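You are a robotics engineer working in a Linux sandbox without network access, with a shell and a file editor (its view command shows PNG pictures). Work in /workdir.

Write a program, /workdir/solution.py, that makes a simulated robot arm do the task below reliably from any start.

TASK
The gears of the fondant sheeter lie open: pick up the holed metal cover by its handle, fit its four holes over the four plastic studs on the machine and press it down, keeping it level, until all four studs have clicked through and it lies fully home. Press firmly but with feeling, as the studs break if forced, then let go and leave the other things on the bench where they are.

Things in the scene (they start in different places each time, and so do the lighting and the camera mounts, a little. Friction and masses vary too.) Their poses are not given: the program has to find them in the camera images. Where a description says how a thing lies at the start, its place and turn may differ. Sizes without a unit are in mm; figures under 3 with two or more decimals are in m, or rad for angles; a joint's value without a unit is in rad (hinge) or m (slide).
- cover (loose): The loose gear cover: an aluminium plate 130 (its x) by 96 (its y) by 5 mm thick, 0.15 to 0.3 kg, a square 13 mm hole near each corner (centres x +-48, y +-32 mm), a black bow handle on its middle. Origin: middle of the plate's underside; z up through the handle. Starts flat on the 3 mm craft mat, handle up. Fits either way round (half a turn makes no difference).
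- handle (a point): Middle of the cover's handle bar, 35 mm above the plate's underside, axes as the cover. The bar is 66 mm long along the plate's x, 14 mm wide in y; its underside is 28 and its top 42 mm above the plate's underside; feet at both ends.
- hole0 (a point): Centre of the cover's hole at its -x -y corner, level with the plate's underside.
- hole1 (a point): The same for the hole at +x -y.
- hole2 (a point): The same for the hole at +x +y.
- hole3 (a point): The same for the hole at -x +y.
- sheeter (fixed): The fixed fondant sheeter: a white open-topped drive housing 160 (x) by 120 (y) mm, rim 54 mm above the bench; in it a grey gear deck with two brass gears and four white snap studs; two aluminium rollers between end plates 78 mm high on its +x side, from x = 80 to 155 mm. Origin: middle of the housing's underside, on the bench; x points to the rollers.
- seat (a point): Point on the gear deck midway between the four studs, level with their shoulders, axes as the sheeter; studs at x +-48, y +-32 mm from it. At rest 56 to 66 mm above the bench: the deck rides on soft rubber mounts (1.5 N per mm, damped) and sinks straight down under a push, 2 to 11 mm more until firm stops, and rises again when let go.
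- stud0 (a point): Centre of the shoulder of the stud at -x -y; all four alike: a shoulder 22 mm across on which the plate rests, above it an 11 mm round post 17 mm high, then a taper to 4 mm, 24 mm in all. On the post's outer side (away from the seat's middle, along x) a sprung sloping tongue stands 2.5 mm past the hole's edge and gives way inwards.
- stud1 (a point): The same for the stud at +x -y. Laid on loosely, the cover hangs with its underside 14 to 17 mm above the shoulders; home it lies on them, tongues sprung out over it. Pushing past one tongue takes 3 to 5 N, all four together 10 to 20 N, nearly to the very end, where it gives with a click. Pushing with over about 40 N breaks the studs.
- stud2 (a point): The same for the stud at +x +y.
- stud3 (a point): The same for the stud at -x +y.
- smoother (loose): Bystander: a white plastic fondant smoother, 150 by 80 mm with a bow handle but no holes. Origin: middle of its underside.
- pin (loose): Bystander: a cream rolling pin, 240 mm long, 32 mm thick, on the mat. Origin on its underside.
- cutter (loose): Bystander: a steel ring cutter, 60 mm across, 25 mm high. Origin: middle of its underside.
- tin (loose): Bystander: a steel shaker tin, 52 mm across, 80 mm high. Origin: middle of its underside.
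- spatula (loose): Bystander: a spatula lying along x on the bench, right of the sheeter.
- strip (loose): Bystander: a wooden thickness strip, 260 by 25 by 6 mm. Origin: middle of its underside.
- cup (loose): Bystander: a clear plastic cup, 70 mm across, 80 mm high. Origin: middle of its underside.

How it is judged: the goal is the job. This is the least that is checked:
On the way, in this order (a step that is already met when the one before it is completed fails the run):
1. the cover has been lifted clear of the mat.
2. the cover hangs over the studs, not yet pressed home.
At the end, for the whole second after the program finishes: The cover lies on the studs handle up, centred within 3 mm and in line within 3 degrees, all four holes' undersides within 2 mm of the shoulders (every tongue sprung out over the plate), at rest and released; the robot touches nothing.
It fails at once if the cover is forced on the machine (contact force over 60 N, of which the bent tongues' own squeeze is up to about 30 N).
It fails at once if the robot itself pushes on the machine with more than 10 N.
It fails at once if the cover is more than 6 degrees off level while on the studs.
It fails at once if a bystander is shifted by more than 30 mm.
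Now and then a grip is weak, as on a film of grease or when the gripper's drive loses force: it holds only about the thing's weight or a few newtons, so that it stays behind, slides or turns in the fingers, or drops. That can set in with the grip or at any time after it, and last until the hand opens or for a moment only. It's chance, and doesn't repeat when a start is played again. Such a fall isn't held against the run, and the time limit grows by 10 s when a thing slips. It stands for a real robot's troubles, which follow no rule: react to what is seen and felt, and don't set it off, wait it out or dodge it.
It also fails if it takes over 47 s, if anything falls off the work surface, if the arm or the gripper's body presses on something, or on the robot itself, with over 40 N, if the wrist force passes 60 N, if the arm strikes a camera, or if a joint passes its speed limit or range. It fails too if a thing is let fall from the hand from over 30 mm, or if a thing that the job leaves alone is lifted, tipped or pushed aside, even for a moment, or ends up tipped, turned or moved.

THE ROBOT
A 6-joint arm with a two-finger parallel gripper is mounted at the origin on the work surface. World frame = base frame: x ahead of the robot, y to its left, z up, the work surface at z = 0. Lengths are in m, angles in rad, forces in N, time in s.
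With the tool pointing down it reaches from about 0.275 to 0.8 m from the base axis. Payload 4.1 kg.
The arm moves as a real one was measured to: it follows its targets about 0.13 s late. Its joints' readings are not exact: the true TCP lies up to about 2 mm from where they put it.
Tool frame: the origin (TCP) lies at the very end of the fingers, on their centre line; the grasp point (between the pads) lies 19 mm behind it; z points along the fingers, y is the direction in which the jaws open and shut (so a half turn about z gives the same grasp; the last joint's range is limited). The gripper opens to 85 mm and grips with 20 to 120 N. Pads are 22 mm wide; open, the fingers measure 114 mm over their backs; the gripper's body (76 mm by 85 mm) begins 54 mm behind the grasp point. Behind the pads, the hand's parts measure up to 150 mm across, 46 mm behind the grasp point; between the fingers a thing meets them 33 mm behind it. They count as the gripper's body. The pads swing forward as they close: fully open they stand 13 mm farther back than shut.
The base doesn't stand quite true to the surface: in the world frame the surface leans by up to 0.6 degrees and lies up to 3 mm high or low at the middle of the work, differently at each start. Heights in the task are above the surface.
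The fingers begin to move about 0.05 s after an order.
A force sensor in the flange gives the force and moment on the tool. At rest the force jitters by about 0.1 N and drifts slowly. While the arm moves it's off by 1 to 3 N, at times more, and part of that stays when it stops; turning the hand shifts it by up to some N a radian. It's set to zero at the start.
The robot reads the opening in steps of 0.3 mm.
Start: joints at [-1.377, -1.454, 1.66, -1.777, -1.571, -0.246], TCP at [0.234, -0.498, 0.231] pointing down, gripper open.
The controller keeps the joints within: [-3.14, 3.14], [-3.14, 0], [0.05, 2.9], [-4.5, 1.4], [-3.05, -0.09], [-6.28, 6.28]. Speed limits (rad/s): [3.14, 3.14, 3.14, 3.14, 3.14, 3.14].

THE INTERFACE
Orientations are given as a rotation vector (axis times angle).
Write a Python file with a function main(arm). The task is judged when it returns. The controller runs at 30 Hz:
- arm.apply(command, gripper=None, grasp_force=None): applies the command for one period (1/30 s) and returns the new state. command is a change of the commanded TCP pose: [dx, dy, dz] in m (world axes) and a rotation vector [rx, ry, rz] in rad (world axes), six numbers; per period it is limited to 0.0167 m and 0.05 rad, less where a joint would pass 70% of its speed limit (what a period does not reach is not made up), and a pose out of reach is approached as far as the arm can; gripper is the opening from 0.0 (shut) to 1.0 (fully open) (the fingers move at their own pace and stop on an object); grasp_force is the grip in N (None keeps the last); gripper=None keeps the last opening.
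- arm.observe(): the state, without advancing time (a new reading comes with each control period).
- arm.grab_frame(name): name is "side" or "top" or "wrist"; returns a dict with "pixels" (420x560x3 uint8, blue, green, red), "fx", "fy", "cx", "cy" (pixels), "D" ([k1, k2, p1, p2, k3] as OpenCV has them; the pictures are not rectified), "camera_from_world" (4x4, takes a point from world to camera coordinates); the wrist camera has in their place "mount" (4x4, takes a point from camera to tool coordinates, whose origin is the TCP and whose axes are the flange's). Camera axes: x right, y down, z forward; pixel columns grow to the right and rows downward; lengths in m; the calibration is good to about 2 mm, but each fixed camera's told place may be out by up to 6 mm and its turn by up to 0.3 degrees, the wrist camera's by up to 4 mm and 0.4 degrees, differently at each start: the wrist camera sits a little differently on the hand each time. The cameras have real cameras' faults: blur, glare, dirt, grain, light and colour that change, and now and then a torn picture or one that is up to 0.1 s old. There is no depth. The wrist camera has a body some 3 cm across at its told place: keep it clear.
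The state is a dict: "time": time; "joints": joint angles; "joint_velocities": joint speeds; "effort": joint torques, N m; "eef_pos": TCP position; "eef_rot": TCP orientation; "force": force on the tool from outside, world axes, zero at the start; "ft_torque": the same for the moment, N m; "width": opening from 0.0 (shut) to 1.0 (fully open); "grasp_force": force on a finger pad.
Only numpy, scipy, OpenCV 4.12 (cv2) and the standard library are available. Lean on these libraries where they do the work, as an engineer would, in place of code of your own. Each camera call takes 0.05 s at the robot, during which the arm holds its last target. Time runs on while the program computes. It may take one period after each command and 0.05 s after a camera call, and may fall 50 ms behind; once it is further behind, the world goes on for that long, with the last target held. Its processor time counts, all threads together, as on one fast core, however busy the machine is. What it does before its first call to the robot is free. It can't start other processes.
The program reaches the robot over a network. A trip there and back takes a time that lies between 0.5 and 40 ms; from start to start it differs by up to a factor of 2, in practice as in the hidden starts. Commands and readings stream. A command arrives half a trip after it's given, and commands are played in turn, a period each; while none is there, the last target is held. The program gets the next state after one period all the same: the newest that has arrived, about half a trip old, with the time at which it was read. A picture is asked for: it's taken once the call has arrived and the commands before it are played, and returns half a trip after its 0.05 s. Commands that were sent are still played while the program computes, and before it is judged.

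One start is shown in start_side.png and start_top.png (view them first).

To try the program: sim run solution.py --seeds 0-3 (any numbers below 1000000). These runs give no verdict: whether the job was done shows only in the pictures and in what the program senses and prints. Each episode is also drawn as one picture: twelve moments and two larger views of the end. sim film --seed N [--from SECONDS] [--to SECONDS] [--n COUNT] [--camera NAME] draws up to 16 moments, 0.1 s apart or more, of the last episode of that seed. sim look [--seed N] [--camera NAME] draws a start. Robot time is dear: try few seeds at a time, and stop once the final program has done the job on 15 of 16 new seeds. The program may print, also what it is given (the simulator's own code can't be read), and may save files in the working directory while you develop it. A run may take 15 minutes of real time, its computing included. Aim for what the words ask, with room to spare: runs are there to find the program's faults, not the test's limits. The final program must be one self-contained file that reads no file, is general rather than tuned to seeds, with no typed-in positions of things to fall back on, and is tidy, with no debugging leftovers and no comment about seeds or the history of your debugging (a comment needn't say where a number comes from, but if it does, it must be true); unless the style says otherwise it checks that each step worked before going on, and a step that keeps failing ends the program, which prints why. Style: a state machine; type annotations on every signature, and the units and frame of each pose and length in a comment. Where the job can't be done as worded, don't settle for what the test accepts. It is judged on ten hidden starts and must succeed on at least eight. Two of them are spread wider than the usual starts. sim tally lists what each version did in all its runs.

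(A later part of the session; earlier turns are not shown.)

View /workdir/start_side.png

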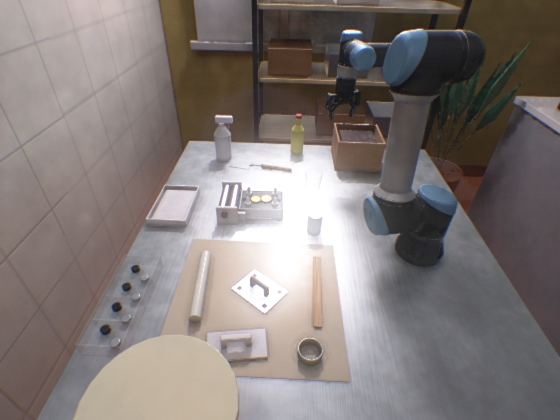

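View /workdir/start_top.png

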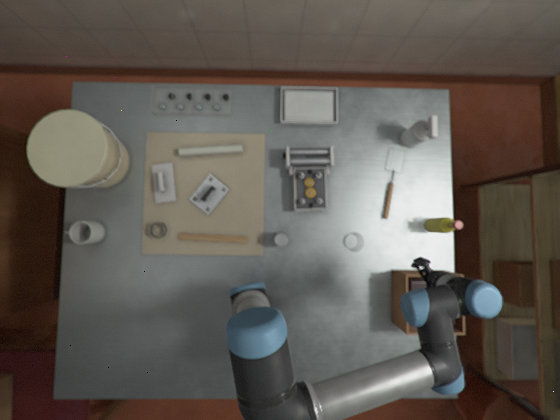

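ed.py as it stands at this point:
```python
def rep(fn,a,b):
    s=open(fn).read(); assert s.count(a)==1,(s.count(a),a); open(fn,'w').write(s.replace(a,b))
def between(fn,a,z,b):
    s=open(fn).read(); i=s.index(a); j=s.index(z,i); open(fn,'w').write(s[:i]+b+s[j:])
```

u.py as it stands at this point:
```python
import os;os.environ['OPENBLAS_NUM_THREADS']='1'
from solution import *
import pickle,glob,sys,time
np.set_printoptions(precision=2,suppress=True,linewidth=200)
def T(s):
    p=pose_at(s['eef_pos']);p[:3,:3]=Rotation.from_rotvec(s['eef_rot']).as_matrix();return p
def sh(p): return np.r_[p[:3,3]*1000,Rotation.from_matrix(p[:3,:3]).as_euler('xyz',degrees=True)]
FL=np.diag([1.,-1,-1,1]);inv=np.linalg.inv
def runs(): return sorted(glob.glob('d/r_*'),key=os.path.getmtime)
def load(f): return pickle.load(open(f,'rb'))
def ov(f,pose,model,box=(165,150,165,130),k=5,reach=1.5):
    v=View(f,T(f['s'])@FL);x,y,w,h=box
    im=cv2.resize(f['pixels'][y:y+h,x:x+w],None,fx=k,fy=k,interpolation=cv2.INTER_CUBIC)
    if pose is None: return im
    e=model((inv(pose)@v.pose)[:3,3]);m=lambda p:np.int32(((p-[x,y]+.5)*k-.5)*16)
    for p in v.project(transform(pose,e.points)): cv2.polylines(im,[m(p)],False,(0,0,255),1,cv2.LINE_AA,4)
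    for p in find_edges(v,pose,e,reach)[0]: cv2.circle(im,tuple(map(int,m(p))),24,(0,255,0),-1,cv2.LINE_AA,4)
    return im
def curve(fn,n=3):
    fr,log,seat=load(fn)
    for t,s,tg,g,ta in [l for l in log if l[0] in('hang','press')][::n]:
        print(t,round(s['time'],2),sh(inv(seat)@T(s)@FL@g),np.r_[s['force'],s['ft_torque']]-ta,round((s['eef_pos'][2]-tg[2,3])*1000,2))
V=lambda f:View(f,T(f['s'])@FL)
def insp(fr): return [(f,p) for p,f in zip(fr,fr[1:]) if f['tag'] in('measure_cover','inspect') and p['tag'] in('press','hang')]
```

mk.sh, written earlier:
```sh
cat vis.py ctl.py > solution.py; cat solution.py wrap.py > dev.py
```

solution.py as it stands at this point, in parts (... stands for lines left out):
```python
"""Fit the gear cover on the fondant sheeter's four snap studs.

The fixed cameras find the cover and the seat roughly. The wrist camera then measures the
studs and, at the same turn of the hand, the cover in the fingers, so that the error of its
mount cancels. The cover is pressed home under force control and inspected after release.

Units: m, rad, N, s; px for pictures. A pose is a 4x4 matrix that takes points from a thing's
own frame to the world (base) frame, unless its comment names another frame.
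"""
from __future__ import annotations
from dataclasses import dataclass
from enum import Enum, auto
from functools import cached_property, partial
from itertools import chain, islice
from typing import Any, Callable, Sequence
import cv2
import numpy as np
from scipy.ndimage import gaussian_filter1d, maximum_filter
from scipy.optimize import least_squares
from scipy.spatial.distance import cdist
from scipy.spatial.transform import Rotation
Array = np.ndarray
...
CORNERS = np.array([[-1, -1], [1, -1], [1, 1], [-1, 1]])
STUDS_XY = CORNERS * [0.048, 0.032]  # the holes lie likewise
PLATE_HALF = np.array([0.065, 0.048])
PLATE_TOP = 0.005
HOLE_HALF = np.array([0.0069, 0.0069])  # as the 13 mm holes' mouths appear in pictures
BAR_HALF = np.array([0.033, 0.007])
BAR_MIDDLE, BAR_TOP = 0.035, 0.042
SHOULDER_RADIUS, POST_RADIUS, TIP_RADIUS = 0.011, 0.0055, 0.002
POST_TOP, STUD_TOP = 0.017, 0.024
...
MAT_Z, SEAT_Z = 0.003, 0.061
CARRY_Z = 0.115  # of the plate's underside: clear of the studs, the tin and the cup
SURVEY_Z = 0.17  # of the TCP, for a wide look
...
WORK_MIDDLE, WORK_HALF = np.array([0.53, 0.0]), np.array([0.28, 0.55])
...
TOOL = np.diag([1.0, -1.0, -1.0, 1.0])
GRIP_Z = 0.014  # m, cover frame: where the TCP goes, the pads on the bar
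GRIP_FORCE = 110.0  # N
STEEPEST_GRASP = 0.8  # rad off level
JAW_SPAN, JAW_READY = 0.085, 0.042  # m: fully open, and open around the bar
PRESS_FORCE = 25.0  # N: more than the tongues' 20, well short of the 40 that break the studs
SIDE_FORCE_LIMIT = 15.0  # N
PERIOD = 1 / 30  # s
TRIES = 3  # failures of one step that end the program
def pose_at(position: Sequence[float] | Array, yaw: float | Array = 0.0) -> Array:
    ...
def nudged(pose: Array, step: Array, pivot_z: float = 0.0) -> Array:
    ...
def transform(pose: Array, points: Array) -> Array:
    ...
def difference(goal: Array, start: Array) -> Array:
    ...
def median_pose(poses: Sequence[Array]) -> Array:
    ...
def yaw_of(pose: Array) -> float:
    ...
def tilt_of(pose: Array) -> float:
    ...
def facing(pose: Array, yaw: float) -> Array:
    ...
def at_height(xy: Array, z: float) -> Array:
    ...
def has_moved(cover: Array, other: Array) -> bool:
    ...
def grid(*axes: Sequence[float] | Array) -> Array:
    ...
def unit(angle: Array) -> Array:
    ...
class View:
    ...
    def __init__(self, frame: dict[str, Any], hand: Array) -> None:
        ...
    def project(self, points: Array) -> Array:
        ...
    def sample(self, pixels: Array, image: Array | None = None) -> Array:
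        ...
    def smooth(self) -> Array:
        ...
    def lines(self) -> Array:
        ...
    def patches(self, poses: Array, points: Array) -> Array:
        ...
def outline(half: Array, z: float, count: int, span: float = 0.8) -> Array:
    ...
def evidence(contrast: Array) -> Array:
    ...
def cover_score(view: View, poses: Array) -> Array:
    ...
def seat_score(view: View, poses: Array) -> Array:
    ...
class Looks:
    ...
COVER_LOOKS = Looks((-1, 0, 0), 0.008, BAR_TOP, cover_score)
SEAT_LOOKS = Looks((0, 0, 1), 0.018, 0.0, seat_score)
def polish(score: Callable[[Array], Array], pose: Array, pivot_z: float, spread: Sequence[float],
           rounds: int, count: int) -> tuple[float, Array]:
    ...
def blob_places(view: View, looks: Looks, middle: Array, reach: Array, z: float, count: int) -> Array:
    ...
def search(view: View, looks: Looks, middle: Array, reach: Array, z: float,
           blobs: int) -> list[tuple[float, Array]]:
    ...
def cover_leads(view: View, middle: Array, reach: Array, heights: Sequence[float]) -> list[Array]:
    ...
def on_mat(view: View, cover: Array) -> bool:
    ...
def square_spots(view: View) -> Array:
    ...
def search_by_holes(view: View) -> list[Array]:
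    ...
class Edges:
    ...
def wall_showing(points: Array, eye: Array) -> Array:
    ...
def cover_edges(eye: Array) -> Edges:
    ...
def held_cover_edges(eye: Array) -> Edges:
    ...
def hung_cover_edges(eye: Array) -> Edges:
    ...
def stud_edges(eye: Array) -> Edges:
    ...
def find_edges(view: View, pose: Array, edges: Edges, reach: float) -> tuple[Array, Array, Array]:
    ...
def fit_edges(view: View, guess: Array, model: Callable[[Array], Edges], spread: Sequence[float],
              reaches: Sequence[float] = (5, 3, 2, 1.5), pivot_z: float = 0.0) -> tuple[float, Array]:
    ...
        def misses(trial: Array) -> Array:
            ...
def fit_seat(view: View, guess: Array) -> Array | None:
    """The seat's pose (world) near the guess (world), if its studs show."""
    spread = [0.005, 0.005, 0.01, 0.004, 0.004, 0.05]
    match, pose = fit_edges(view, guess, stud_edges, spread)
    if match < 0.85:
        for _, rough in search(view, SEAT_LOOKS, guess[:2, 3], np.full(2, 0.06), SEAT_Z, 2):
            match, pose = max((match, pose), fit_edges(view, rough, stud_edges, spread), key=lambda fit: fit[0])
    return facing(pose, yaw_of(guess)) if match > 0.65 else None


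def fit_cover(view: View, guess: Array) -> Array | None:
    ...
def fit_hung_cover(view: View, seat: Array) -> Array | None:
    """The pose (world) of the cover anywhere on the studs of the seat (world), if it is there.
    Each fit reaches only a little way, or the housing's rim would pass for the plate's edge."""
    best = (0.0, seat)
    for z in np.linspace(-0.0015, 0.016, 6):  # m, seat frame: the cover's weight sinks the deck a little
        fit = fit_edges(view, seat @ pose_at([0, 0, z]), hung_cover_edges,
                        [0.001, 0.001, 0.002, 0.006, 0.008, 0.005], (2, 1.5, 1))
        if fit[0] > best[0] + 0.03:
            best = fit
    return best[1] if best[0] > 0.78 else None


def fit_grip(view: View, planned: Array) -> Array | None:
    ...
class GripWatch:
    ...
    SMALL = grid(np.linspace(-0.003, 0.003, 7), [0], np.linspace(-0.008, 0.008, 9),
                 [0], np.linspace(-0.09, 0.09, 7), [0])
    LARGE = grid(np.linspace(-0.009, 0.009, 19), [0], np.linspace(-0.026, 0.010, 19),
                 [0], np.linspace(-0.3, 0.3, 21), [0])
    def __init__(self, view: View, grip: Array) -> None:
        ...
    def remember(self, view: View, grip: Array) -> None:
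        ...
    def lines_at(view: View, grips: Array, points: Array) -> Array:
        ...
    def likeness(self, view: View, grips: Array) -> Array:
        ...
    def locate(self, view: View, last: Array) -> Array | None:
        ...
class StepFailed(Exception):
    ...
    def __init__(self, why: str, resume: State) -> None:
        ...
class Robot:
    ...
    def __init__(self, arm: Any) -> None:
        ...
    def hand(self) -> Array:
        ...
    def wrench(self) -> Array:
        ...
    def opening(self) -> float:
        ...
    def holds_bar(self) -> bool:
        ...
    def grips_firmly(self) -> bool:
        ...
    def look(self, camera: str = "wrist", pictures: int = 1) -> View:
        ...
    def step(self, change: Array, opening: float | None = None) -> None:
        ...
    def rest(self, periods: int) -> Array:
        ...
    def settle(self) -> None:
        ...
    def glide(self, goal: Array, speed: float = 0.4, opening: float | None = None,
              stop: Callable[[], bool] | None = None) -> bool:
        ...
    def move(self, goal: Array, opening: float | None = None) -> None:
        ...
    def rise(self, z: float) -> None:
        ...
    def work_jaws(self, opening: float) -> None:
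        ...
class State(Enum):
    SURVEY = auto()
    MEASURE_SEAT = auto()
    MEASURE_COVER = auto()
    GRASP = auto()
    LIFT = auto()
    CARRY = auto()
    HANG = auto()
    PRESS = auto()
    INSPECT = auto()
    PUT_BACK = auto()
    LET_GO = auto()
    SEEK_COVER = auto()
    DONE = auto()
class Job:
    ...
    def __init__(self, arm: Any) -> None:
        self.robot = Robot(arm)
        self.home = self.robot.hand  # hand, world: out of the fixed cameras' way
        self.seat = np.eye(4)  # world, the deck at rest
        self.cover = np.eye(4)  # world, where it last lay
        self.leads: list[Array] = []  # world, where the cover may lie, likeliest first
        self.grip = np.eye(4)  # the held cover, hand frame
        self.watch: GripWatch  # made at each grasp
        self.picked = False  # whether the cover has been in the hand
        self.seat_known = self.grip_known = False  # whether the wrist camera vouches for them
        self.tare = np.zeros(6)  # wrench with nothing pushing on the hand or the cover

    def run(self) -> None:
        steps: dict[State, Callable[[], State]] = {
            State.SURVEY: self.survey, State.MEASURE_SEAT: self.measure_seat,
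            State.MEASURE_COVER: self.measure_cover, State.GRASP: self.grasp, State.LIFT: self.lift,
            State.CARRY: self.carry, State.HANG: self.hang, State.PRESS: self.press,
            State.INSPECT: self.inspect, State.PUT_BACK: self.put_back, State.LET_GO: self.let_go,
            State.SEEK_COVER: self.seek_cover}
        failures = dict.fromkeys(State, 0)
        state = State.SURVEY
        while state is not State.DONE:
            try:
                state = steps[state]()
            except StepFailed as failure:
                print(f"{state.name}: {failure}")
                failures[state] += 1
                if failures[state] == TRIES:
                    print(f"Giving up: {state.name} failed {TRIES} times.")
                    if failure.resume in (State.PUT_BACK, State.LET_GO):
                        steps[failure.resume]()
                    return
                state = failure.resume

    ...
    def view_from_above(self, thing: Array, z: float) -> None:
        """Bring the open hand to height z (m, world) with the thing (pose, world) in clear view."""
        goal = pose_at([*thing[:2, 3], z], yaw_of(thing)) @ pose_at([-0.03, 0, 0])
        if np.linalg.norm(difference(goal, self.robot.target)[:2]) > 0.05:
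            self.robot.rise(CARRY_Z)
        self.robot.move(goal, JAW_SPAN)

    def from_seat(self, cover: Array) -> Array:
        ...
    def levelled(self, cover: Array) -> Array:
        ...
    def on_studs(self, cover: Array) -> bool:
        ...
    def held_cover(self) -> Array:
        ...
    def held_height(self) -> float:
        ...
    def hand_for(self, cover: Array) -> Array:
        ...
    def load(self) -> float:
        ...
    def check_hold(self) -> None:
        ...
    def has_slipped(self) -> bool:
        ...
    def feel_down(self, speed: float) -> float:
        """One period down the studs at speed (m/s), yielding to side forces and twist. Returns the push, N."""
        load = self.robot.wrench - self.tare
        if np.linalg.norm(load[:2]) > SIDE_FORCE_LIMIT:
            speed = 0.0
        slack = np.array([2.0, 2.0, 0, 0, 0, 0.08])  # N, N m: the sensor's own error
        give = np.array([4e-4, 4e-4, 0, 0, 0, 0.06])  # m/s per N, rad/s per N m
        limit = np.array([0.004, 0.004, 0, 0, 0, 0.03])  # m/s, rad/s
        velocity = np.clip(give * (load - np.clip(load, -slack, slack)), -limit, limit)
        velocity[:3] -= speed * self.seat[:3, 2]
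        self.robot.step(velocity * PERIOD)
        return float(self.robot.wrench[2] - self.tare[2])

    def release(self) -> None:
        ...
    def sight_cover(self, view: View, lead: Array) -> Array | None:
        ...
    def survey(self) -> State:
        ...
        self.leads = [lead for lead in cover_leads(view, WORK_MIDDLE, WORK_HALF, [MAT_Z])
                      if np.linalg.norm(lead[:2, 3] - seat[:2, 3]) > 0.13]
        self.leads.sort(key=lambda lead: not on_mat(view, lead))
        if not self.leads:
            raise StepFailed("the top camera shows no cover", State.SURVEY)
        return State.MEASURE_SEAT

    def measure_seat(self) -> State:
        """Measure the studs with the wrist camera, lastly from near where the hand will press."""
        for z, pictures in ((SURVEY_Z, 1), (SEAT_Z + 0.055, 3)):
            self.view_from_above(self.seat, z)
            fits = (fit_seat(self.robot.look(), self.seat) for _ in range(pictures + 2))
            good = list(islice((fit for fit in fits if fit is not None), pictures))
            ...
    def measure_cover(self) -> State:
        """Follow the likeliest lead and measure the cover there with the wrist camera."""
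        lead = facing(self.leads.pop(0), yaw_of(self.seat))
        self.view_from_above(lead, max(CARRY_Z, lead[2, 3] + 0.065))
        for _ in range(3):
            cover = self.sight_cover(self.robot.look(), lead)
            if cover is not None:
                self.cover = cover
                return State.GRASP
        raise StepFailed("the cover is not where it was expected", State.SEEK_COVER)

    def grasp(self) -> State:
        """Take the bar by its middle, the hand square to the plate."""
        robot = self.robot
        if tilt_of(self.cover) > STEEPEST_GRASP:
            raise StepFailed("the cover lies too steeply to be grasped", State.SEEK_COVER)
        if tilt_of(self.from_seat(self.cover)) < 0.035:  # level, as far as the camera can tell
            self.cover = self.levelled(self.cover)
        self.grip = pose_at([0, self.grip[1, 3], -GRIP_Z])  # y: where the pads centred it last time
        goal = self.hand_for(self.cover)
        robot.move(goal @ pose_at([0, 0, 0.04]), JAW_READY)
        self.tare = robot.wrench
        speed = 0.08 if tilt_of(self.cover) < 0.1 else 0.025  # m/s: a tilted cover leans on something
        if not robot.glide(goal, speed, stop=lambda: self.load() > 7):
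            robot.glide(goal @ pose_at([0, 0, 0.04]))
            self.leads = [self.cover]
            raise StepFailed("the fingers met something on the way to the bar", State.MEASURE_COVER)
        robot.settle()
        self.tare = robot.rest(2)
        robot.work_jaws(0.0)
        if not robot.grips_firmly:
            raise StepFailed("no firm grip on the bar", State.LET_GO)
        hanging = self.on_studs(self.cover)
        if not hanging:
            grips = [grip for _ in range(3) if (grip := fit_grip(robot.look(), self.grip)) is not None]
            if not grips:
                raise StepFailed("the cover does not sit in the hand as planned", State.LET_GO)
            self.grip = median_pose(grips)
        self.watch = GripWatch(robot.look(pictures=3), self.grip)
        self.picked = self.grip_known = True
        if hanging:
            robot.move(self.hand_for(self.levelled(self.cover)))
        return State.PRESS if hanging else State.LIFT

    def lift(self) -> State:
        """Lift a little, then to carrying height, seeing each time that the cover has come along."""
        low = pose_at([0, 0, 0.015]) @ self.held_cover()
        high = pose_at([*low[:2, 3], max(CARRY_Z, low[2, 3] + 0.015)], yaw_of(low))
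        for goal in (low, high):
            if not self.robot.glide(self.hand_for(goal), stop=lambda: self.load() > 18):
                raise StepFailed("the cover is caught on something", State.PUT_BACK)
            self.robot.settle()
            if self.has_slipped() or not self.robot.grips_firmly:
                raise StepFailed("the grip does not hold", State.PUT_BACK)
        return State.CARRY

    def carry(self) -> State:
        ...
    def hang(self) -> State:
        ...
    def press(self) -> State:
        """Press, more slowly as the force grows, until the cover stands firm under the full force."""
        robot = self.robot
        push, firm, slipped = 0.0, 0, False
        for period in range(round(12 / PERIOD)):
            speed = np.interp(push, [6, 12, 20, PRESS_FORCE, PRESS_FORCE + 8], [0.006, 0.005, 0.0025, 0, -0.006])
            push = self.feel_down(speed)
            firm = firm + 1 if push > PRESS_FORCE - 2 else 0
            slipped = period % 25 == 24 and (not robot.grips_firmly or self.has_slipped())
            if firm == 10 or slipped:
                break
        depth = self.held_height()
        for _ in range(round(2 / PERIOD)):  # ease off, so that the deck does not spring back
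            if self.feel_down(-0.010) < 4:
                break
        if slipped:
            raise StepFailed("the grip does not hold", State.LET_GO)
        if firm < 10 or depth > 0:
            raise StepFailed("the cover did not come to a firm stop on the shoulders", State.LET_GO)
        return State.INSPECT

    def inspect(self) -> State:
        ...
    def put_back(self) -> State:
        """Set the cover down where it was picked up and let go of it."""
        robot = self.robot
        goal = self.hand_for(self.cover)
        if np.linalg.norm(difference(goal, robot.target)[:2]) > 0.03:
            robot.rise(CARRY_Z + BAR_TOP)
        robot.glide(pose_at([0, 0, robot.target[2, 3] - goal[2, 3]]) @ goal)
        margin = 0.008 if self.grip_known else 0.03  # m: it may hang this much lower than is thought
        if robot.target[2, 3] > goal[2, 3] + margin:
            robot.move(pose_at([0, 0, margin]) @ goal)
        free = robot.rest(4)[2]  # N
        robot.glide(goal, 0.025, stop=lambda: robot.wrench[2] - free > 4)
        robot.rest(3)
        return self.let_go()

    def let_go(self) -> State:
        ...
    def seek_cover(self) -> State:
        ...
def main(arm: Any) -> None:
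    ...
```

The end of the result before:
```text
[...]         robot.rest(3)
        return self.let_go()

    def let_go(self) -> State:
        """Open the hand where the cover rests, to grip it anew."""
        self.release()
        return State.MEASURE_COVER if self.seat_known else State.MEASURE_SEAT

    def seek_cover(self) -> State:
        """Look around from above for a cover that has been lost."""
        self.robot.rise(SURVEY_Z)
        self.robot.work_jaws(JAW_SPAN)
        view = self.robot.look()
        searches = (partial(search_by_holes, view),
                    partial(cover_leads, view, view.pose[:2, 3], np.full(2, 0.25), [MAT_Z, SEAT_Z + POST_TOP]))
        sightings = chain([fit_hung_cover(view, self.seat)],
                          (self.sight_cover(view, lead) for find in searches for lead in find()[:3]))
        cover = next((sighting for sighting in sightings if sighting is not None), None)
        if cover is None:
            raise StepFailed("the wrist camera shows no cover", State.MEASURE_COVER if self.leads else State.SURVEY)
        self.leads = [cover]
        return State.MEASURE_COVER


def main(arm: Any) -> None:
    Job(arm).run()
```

```bash
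cd /workdir; python3 - <<'E'
from ed import *
rep('ctl.py','''    best = (0.0, seat)
''','''    if seat_score(view, seat[None])[0] > 2:  # the gears lie open
        return None
    best = (0.0, seat)
''')
rep('ctl.py','            speed = 0.0\n','            speed = min(speed, 0.0)\n')
rep('ctl.py','''        lead = facing(self.leads.pop(0), yaw_of(self.seat))
''','''        heading = yaw_of(self.seat + self.robot.target)  # rad, world: midway between the seat's and the hand's
        lead = facing(self.leads.pop(0), heading)
''')
rep('ctl.py',"out of the fixed cameras' way","out of the top camera's way")
rep('ctl.py',"# ease off, so that the deck does not spring back","# ease off before the fingers open")
rep('ctl.py',"        depth = self.held_height()\n","        depth = self.held_height()  # m, seat frame\n")
rep('ctl.py',"@ self.held_cover()\n        high","@ self.held_cover()  # cover, world\n        high")
rep('ctl.py',"yaw_of(low))\n","yaw_of(low))  # cover, world\n")
rep('ctl.py',"@ pose_at([-0.03, 0, 0])\n","@ pose_at([-0.03, 0, 0])  # hand, world\n")
rep('ctl.py',"0.004, 0.004, 0.05]\n","0.004, 0.004, 0.05]  # m, rad, seat frame\n")
rep('ctl.py','    def run(self) -> None:\n','    def run(self) -> None:\n        """Work through the states until the job is done or one of them keeps failing."""\n')
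s=open('ctl.py').read().replace("goal = self.hand_for(self.cover)\n","goal = self.hand_for(self.cover)  # hand, world\n");open('ctl.py','w').write(s)
rep('vis.py','The fixed cameras find','The top camera finds')
E
sh mk.sh; python3 - <<'E'
from u import *
N=[];P=[]
for fn in runs():
    fr,log,seat=load(fn)
    N+=[seat_score(V(f),seat[None])[0] for f in fr if f['tag']=='measure_seat'];P+=[seat_score(V(f),seat[None])[0] for f,p in insp(fr)]
print(min(N),max(P))
E
sim run solution.py --seeds 100-107
```

```text
2.1493778 0.49236465
seed 100: ran (24.18 s, 0.53 s of it while the program computed)
  peaks (forces smoothed over 0.04 s; joint_speed as a share of its limit): {'wrist_N': 22.39, 'joint_speed': 0.23}
  printed:
    The cover is home and released: 0.3 mm off centre, turned 0.0 deg, highest hole -1.7 mm from the unloaded shoulders.
seed 101: ran (22.51 s, 0.49 s of it while the program computed)
  peaks (forces smoothed over 0.04 s; joint_speed as a share of its limit): {'wrist_N': 23.61, 'joint_speed': 0.26}
  printed:
    The cover is home and released: 0.7 mm off centre, turned 0.1 deg, highest hole -1.2 mm from the unloaded shoulders.
seed 102: ran (23.65 s, 0.48 s of it while the program computed)
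  peaks (forces smoothed over 0.04 s; joint_speed as a share of its limit): {'wrist_N': 24.49, 'joint_speed': 0.23}
  printed:
    The cover is home and released: 0.9 mm off centre, turned -0.1 deg, highest hole +0.1 mm from the unloaded shoulders.
seed 103: ran (23.47 s, 0.59 s of it while the program computed)
  peaks (forces smoothed over 0.04 s; joint_speed as a share of its limit): {'wrist_N': 24.31, 'joint_speed': 0.39}
  printed:
    The cover is home and released: 0.4 mm off centre, turned 0.0 deg, highest hole +0.3 mm from the unloaded shoulders.
seed 104: ran (22.62 s, 0.49 s of it while the program computed)
  peaks (forces smoothed over 0.04 s; joint_speed as a share of its limit): {'wrist_N': 22.92, 'joint_speed': 0.24}
  printed:
    The cover is home and released: 0.5 mm off centre, turned -0.1 deg, highest hole -1.7 mm from the unloaded shoulders.
seed 105: ran (22.67 s, 0.59 s of it while the program computed)
  peaks (forces smoothed over 0.04 s; joint_speed as a share of its limit): {'wrist_N': 24.06, 'joint_speed': 0.44}
  printed:
    The cover is home and released: 0.5 mm off centre, turned 0.0 deg, highest hole -2.0 mm from the unloaded shoulders.
seed 106: ran (21.35 s, 0.49 s of it while the program computed)
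  peaks (forces smoothed over 0.04 s; joint_speed as a share of its limit): {'wrist_N': 22.42, 'joint_speed': 0.24}
  printed:
    The cover is home and released: 0.5 mm off centre, turned 0.0 deg, highest hole -1.0 mm from the unloaded shoulders.
seed 107: ran (22.68 s, 0.53 s of it while the program computed)
  peaks (forces smoothed over 0.04 s; joint_speed as a share of its limit): {'wrist_N': 25.41, 'joint_speed': 0.5}
  printed:
    The cover is home and released: 0.8 mm off centre, turned -0.1 deg, highest hole -1.8 mm from the unloaded shoulders.
seed 100 drawn, picture: /workdir/pics/film_28_100.png
seed 101 drawn, picture: /workdir/pics/film_28_101.png
seed 102 drawn, picture: /workdir/pics/film_28_102.png
seed 103 drawn, picture: /workdir/pics/film_28_103.png
seed 104 drawn, picture: /workdir/pics/film_28_104.png
seed 105 drawn, picture: /workdir/pics/film_28_105.png
seed 106 drawn, picture: /workdir/pics/film_28_106.png
seed 107 drawn, picture: /workdir/pics/film_28_107.png
8 run
```

View /workdir/pics/film_28_103.png

```bash
cd /workdir; sim run solution.py --seeds 108-115
```

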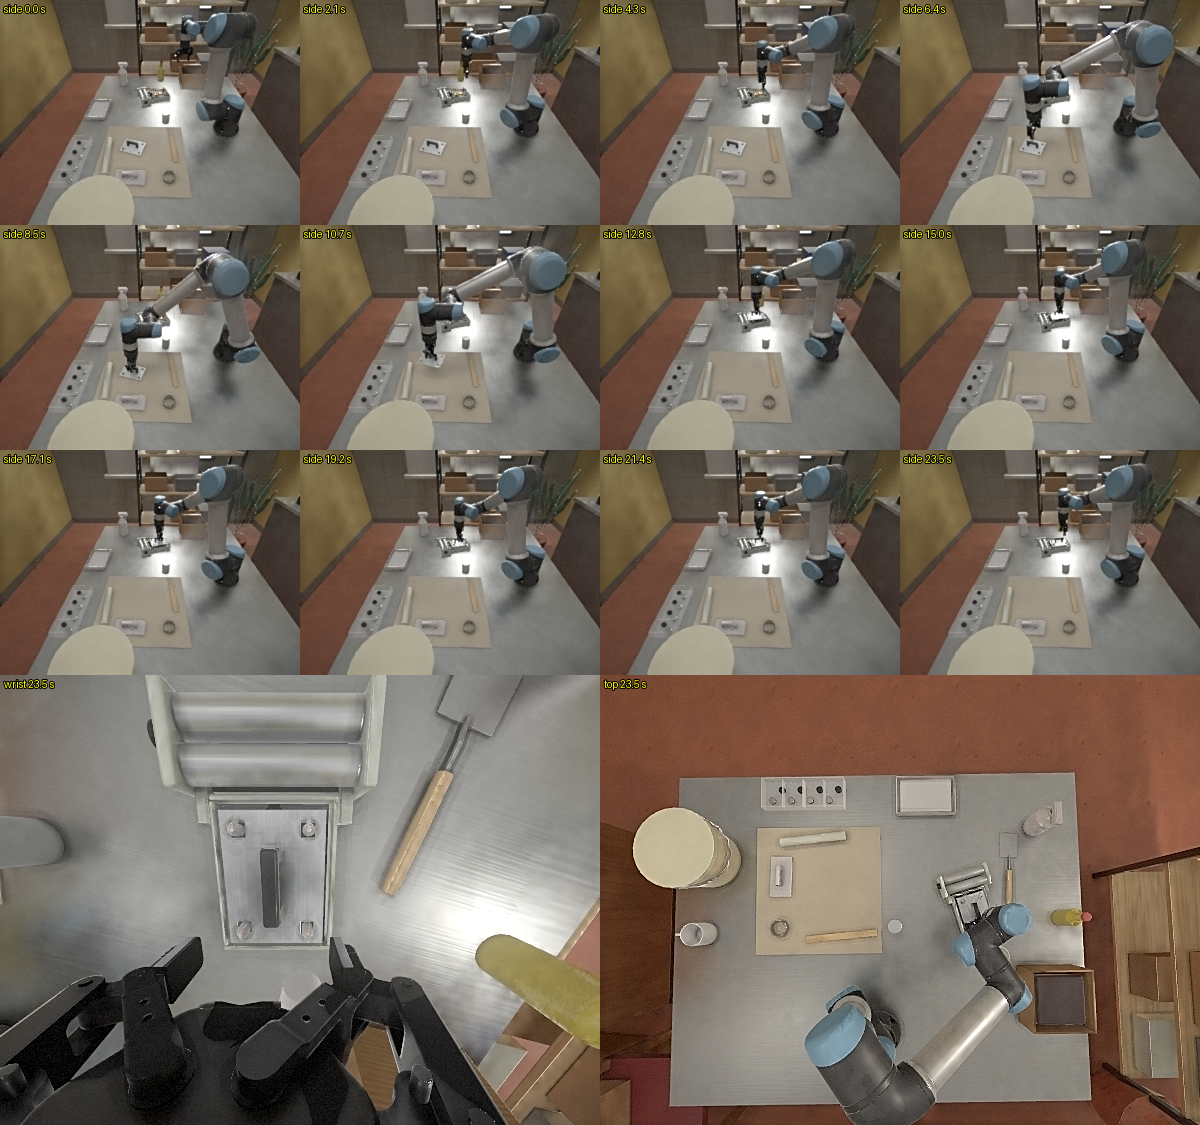

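```text
seed 108: ran (23.15 s, 0.59 s of it while the program computed)
  peaks (forces smoothed over 0.04 s; joint_speed as a share of its limit): {'wrist_N': 24.38, 'joint_speed': 0.44}
  printed:
    The cover is home and released: 0.6 mm off centre, turned -0.1 deg, highest hole -1.4 mm from the unloaded shoulders.
seed 109: ran (23.26 s, 0.68 s of it while the program computed)
  peaks (forces smoothed over 0.04 s; joint_speed as a share of its limit): {'wrist_N': 23.76, 'joint_speed': 0.26}
  printed:
    The cover is home and released: 0.2 mm off centre, turned 0.0 deg, highest hole -1.2 mm from the unloaded shoulders.
seed 110: ran (24.17 s, 0.71 s of it while the program computed)
  peaks (forces smoothed over 0.04 s; joint_speed as a share of its limit): {'wrist_N': 24.23, 'joint_speed': 0.25}
  printed:
    The cover is home and released: 0.7 mm off centre, turned -0.1 deg, highest hole -2.0 mm from the unloaded shoulders.
seed 111: ran (24.02 s, 0.7 s of it while the program computed)
  peaks (forces smoothed over 0.04 s; joint_speed as a share of its limit): {'wrist_N': 23.15, 'joint_speed': 0.43}
  printed:
    The cover is home and released: 0.5 mm off centre, turned 0.1 deg, highest hole -1.2 mm from the unloaded shoulders.
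seed 112: ran (23.32 s, 0.41 s of it while the program computed)
  peaks (forces smoothed over 0.04 s; joint_speed as a share of its limit): {'wrist_N': 26.22, 'joint_speed': 0.53}
  printed:
    The cover is home and released: 0.7 mm off centre, turned -0.2 deg, highest hole -1.1 mm from the unloaded shoulders.
seed 113: ran (34.98 s, 1.47 s of it while the program computed)
  peaks (forces smoothed over 0.04 s; joint_speed as a share of its limit): {'wrist_N': 27.34, 'joint_speed': 0.27}
  printed:
    LIFT: the grip does not hold
    HANG: the cover hangs, but the grip has slipped on the way
    The cover is home and released: 0.4 mm off centre, turned -0.1 deg, highest hole -1.7 mm from the unloaded shoulders.
seed 114: ran (24.12 s, 0.36 s of it while the program computed)
  peaks (forces smoothed over 0.04 s; joint_speed as a share of its limit): {'wrist_N': 23.5, 'joint_speed': 0.33}
  printed:
    The cover is home and released: 0.5 mm off centre, turned -0.0 deg, highest hole -0.5 mm from the unloaded shoulders.
seed 115: ran (23.03 s, 0.47 s of it while the program computed)
  peaks (forces smoothed over 0.04 s; joint_speed as a share of its limit): {'wrist_N': 23.91, 'joint_speed': 0.27}
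  printed:
    The cover is home and released: 0.2 mm off centre, turned 0.0 deg, highest hole -0.4 mm from the unloaded shoulders.
seed 108 drawn, picture: /workdir/pics/film_36_108.png
seed 109 drawn, picture: /workdir/pics/film_36_109.png
seed 110 drawn, picture: /workdir/pics/film_36_110.png
seed 111 drawn, picture: /workdir/pics/film_36_111.png
seed 112 drawn, picture: /workdir/pics/film_36_112.png
seed 113 drawn, picture: /workdir/pics/film_36_113.png
seed 114 drawn, picture: /workdir/pics/film_36_114.png
seed 115 drawn, picture: /workdir/pics/film_36_115.png
8 run
```

```bash
cd /workdir; python3 - <<'E'
import cv2,glob,numpy as np,ast
I=[cv2.imread(glob.glob(f'pics/film_*_{s}.png')[0]) for s in range(100,116)]
T=[np.hstack([cv2.resize(i[770:970,185:365],(200,222)),i[2:224,60:210],i[452:674,960:1110]]) for i in I]
cv2.imwrite('m4.png',np.vstack([np.hstack(T[i:i+4]) for i in range(0,16,4)]))
t=ast.parse(open('solution.py').read())
print([f.name for f in ast.walk(t) if isinstance(f,ast.FunctionDef) and (f.returns is None or any(a.annotation is None and a.arg!='self' for a in f.args.args))])
E
grep -nE 'seed|pickle|open\(' solution.py; wc -l solution.py; sim tally; p=$(sim film --seed 113 --from 8 --to 30 --n 16 --camera wrist | grep -o '/workdir.*png'); cp $p m5.png
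```

View /workdir/m4.png

View /workdir/m5.png

```text
[]
993 solution.py
version 1, p0.py: 1 runs, on seeds 0; peak wrist force 0 N, highest fall 0 mm, largest shift of a thing to be left alone 0 mm
version 2, p1.py: 1 runs, on seeds 0; peak wrist force 4 N, highest fall 0 mm, largest shift of a thing to be left alone 0 mm
version 3, dev.py: 1 runs, on seeds 0; peak wrist force 25 N, highest fall 0 mm, largest shift of a thing to be left alone 0 mm
version 4, dev.py: 4 runs, on seeds 1-4; peak wrist force 26 N, highest fall 0 mm, largest shift of a thing to be left alone 0 mm
version 5, dev.py: 8 runs, on seeds 5-12; peak wrist force 26 N, highest fall 0 mm, largest shift of a thing to be left alone 0 mm
version 6, devi.py: 1 runs, on seeds 13; peak wrist force 23 N, highest fall 76 mm, largest shift of a thing to be left alone 0 mm
version 7, devi.py: 1 runs, on seeds 14; peak wrist force 4 N, highest fall 25 mm, largest shift of a thing to be left alone 0 mm
version 8, devi.py: 1 runs, on seeds 15; peak wrist force 5 N, highest fall 16 mm, largest shift of a thing to be left alone 0 mm
version 9, devi.py: 1 runs, on seeds 15; peak wrist force 24 N, highest fall 20 mm, largest shift of a thing to be left alone 0 mm
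version 10, devi.py: 1 runs, on seeds 16; peak wrist force 26 N, highest fall 22 mm, largest shift of a thing to be left alone 0 mm
version 11, solution.py as it stands: 16 runs, on seeds 100-115; peak wrist force 27 N, highest fall 0 mm, largest shift of a thing to be left alone 0 mm
```

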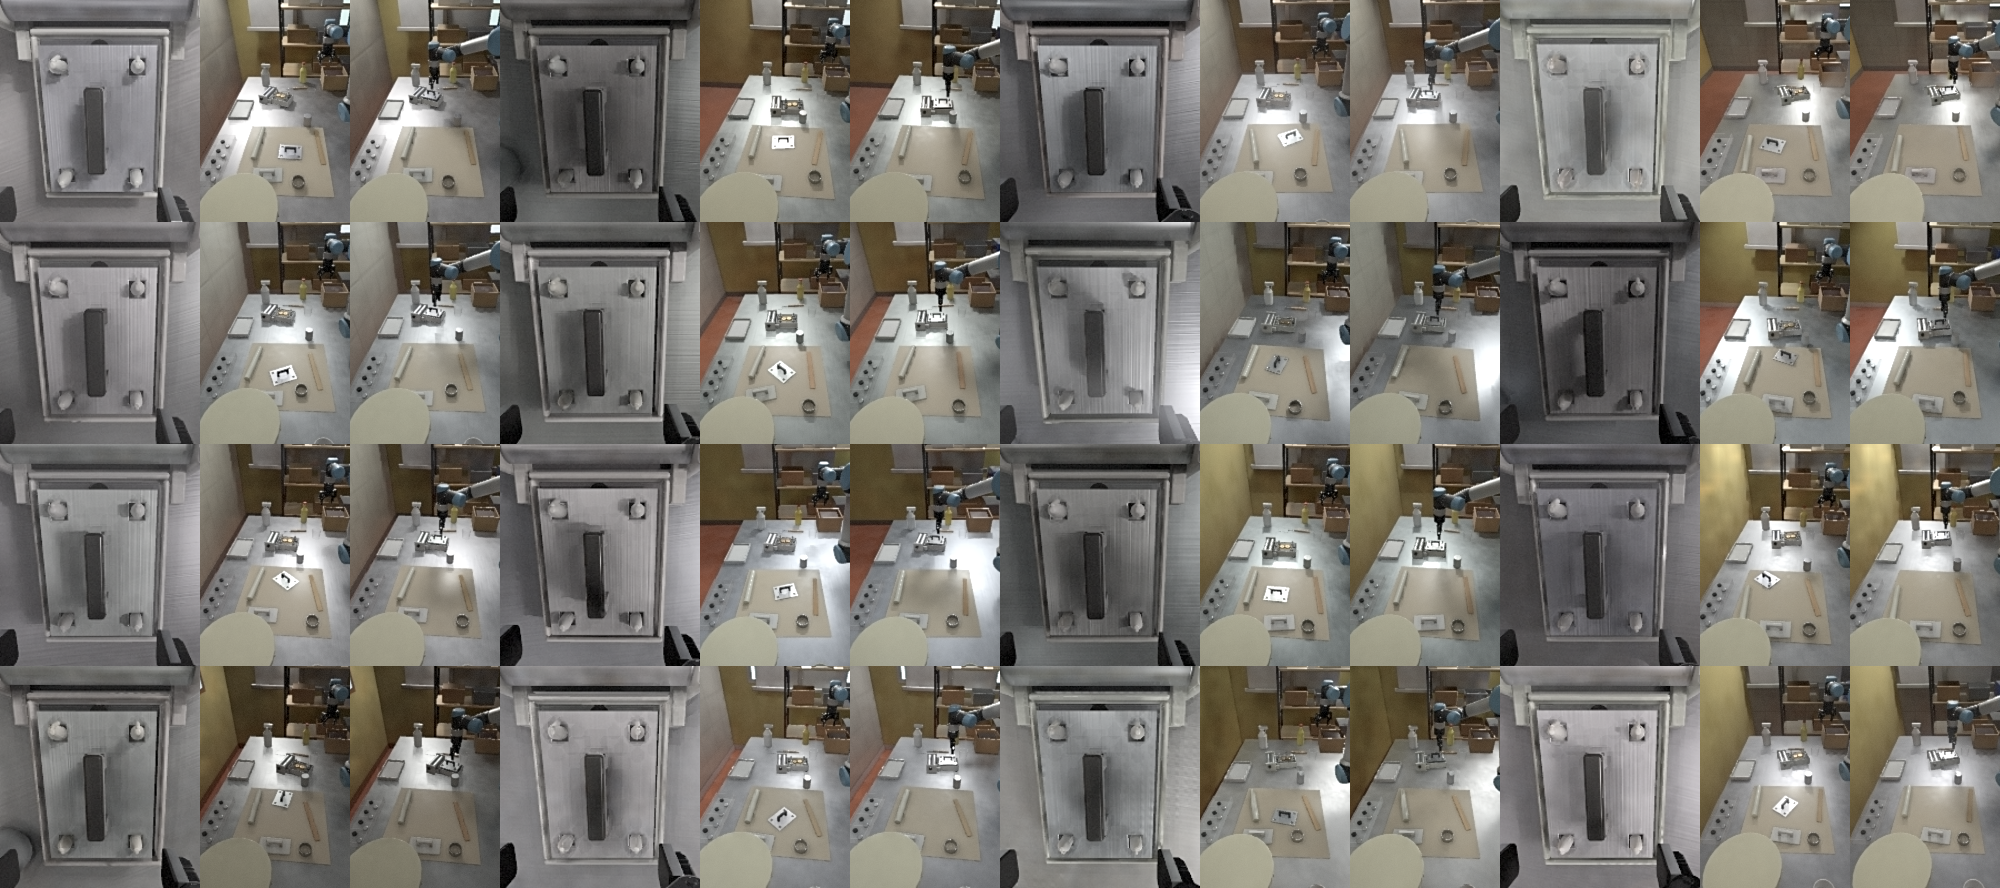

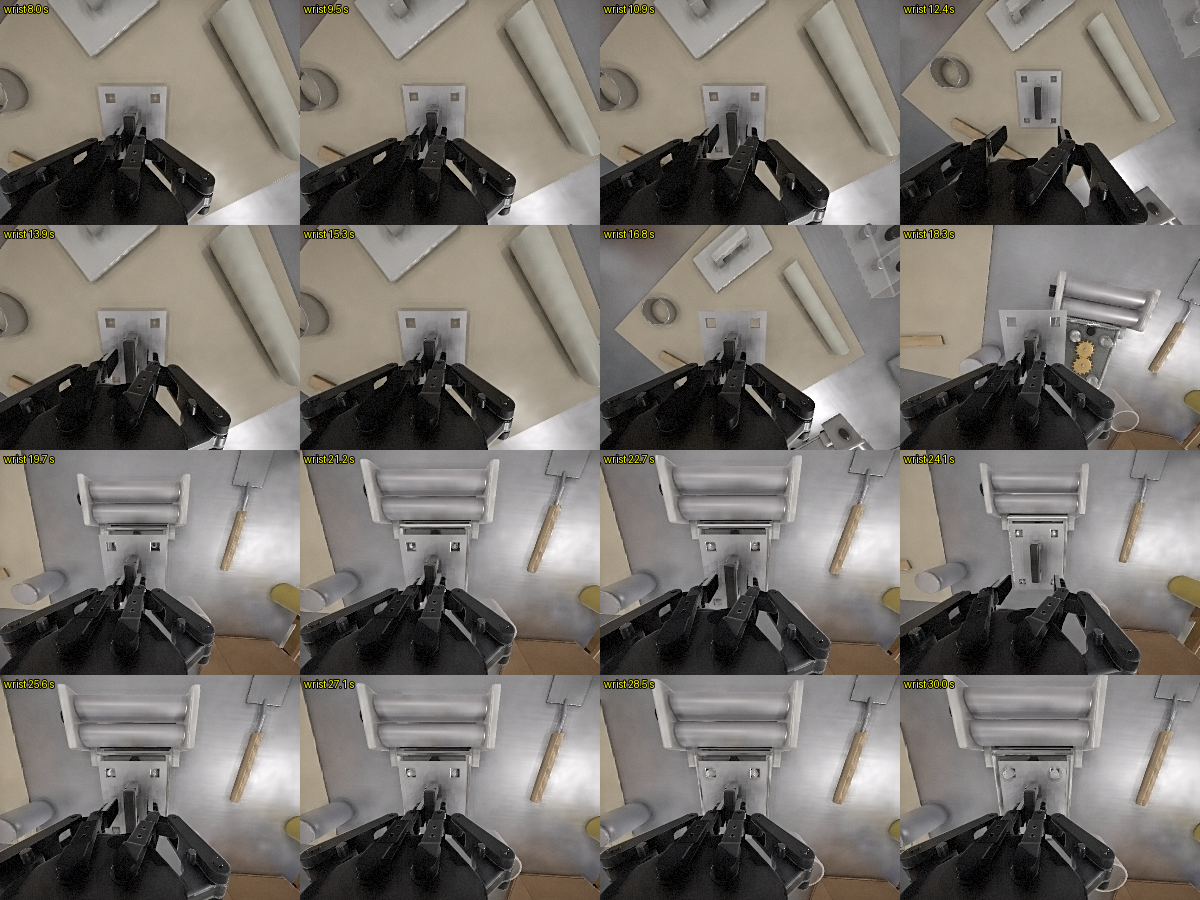

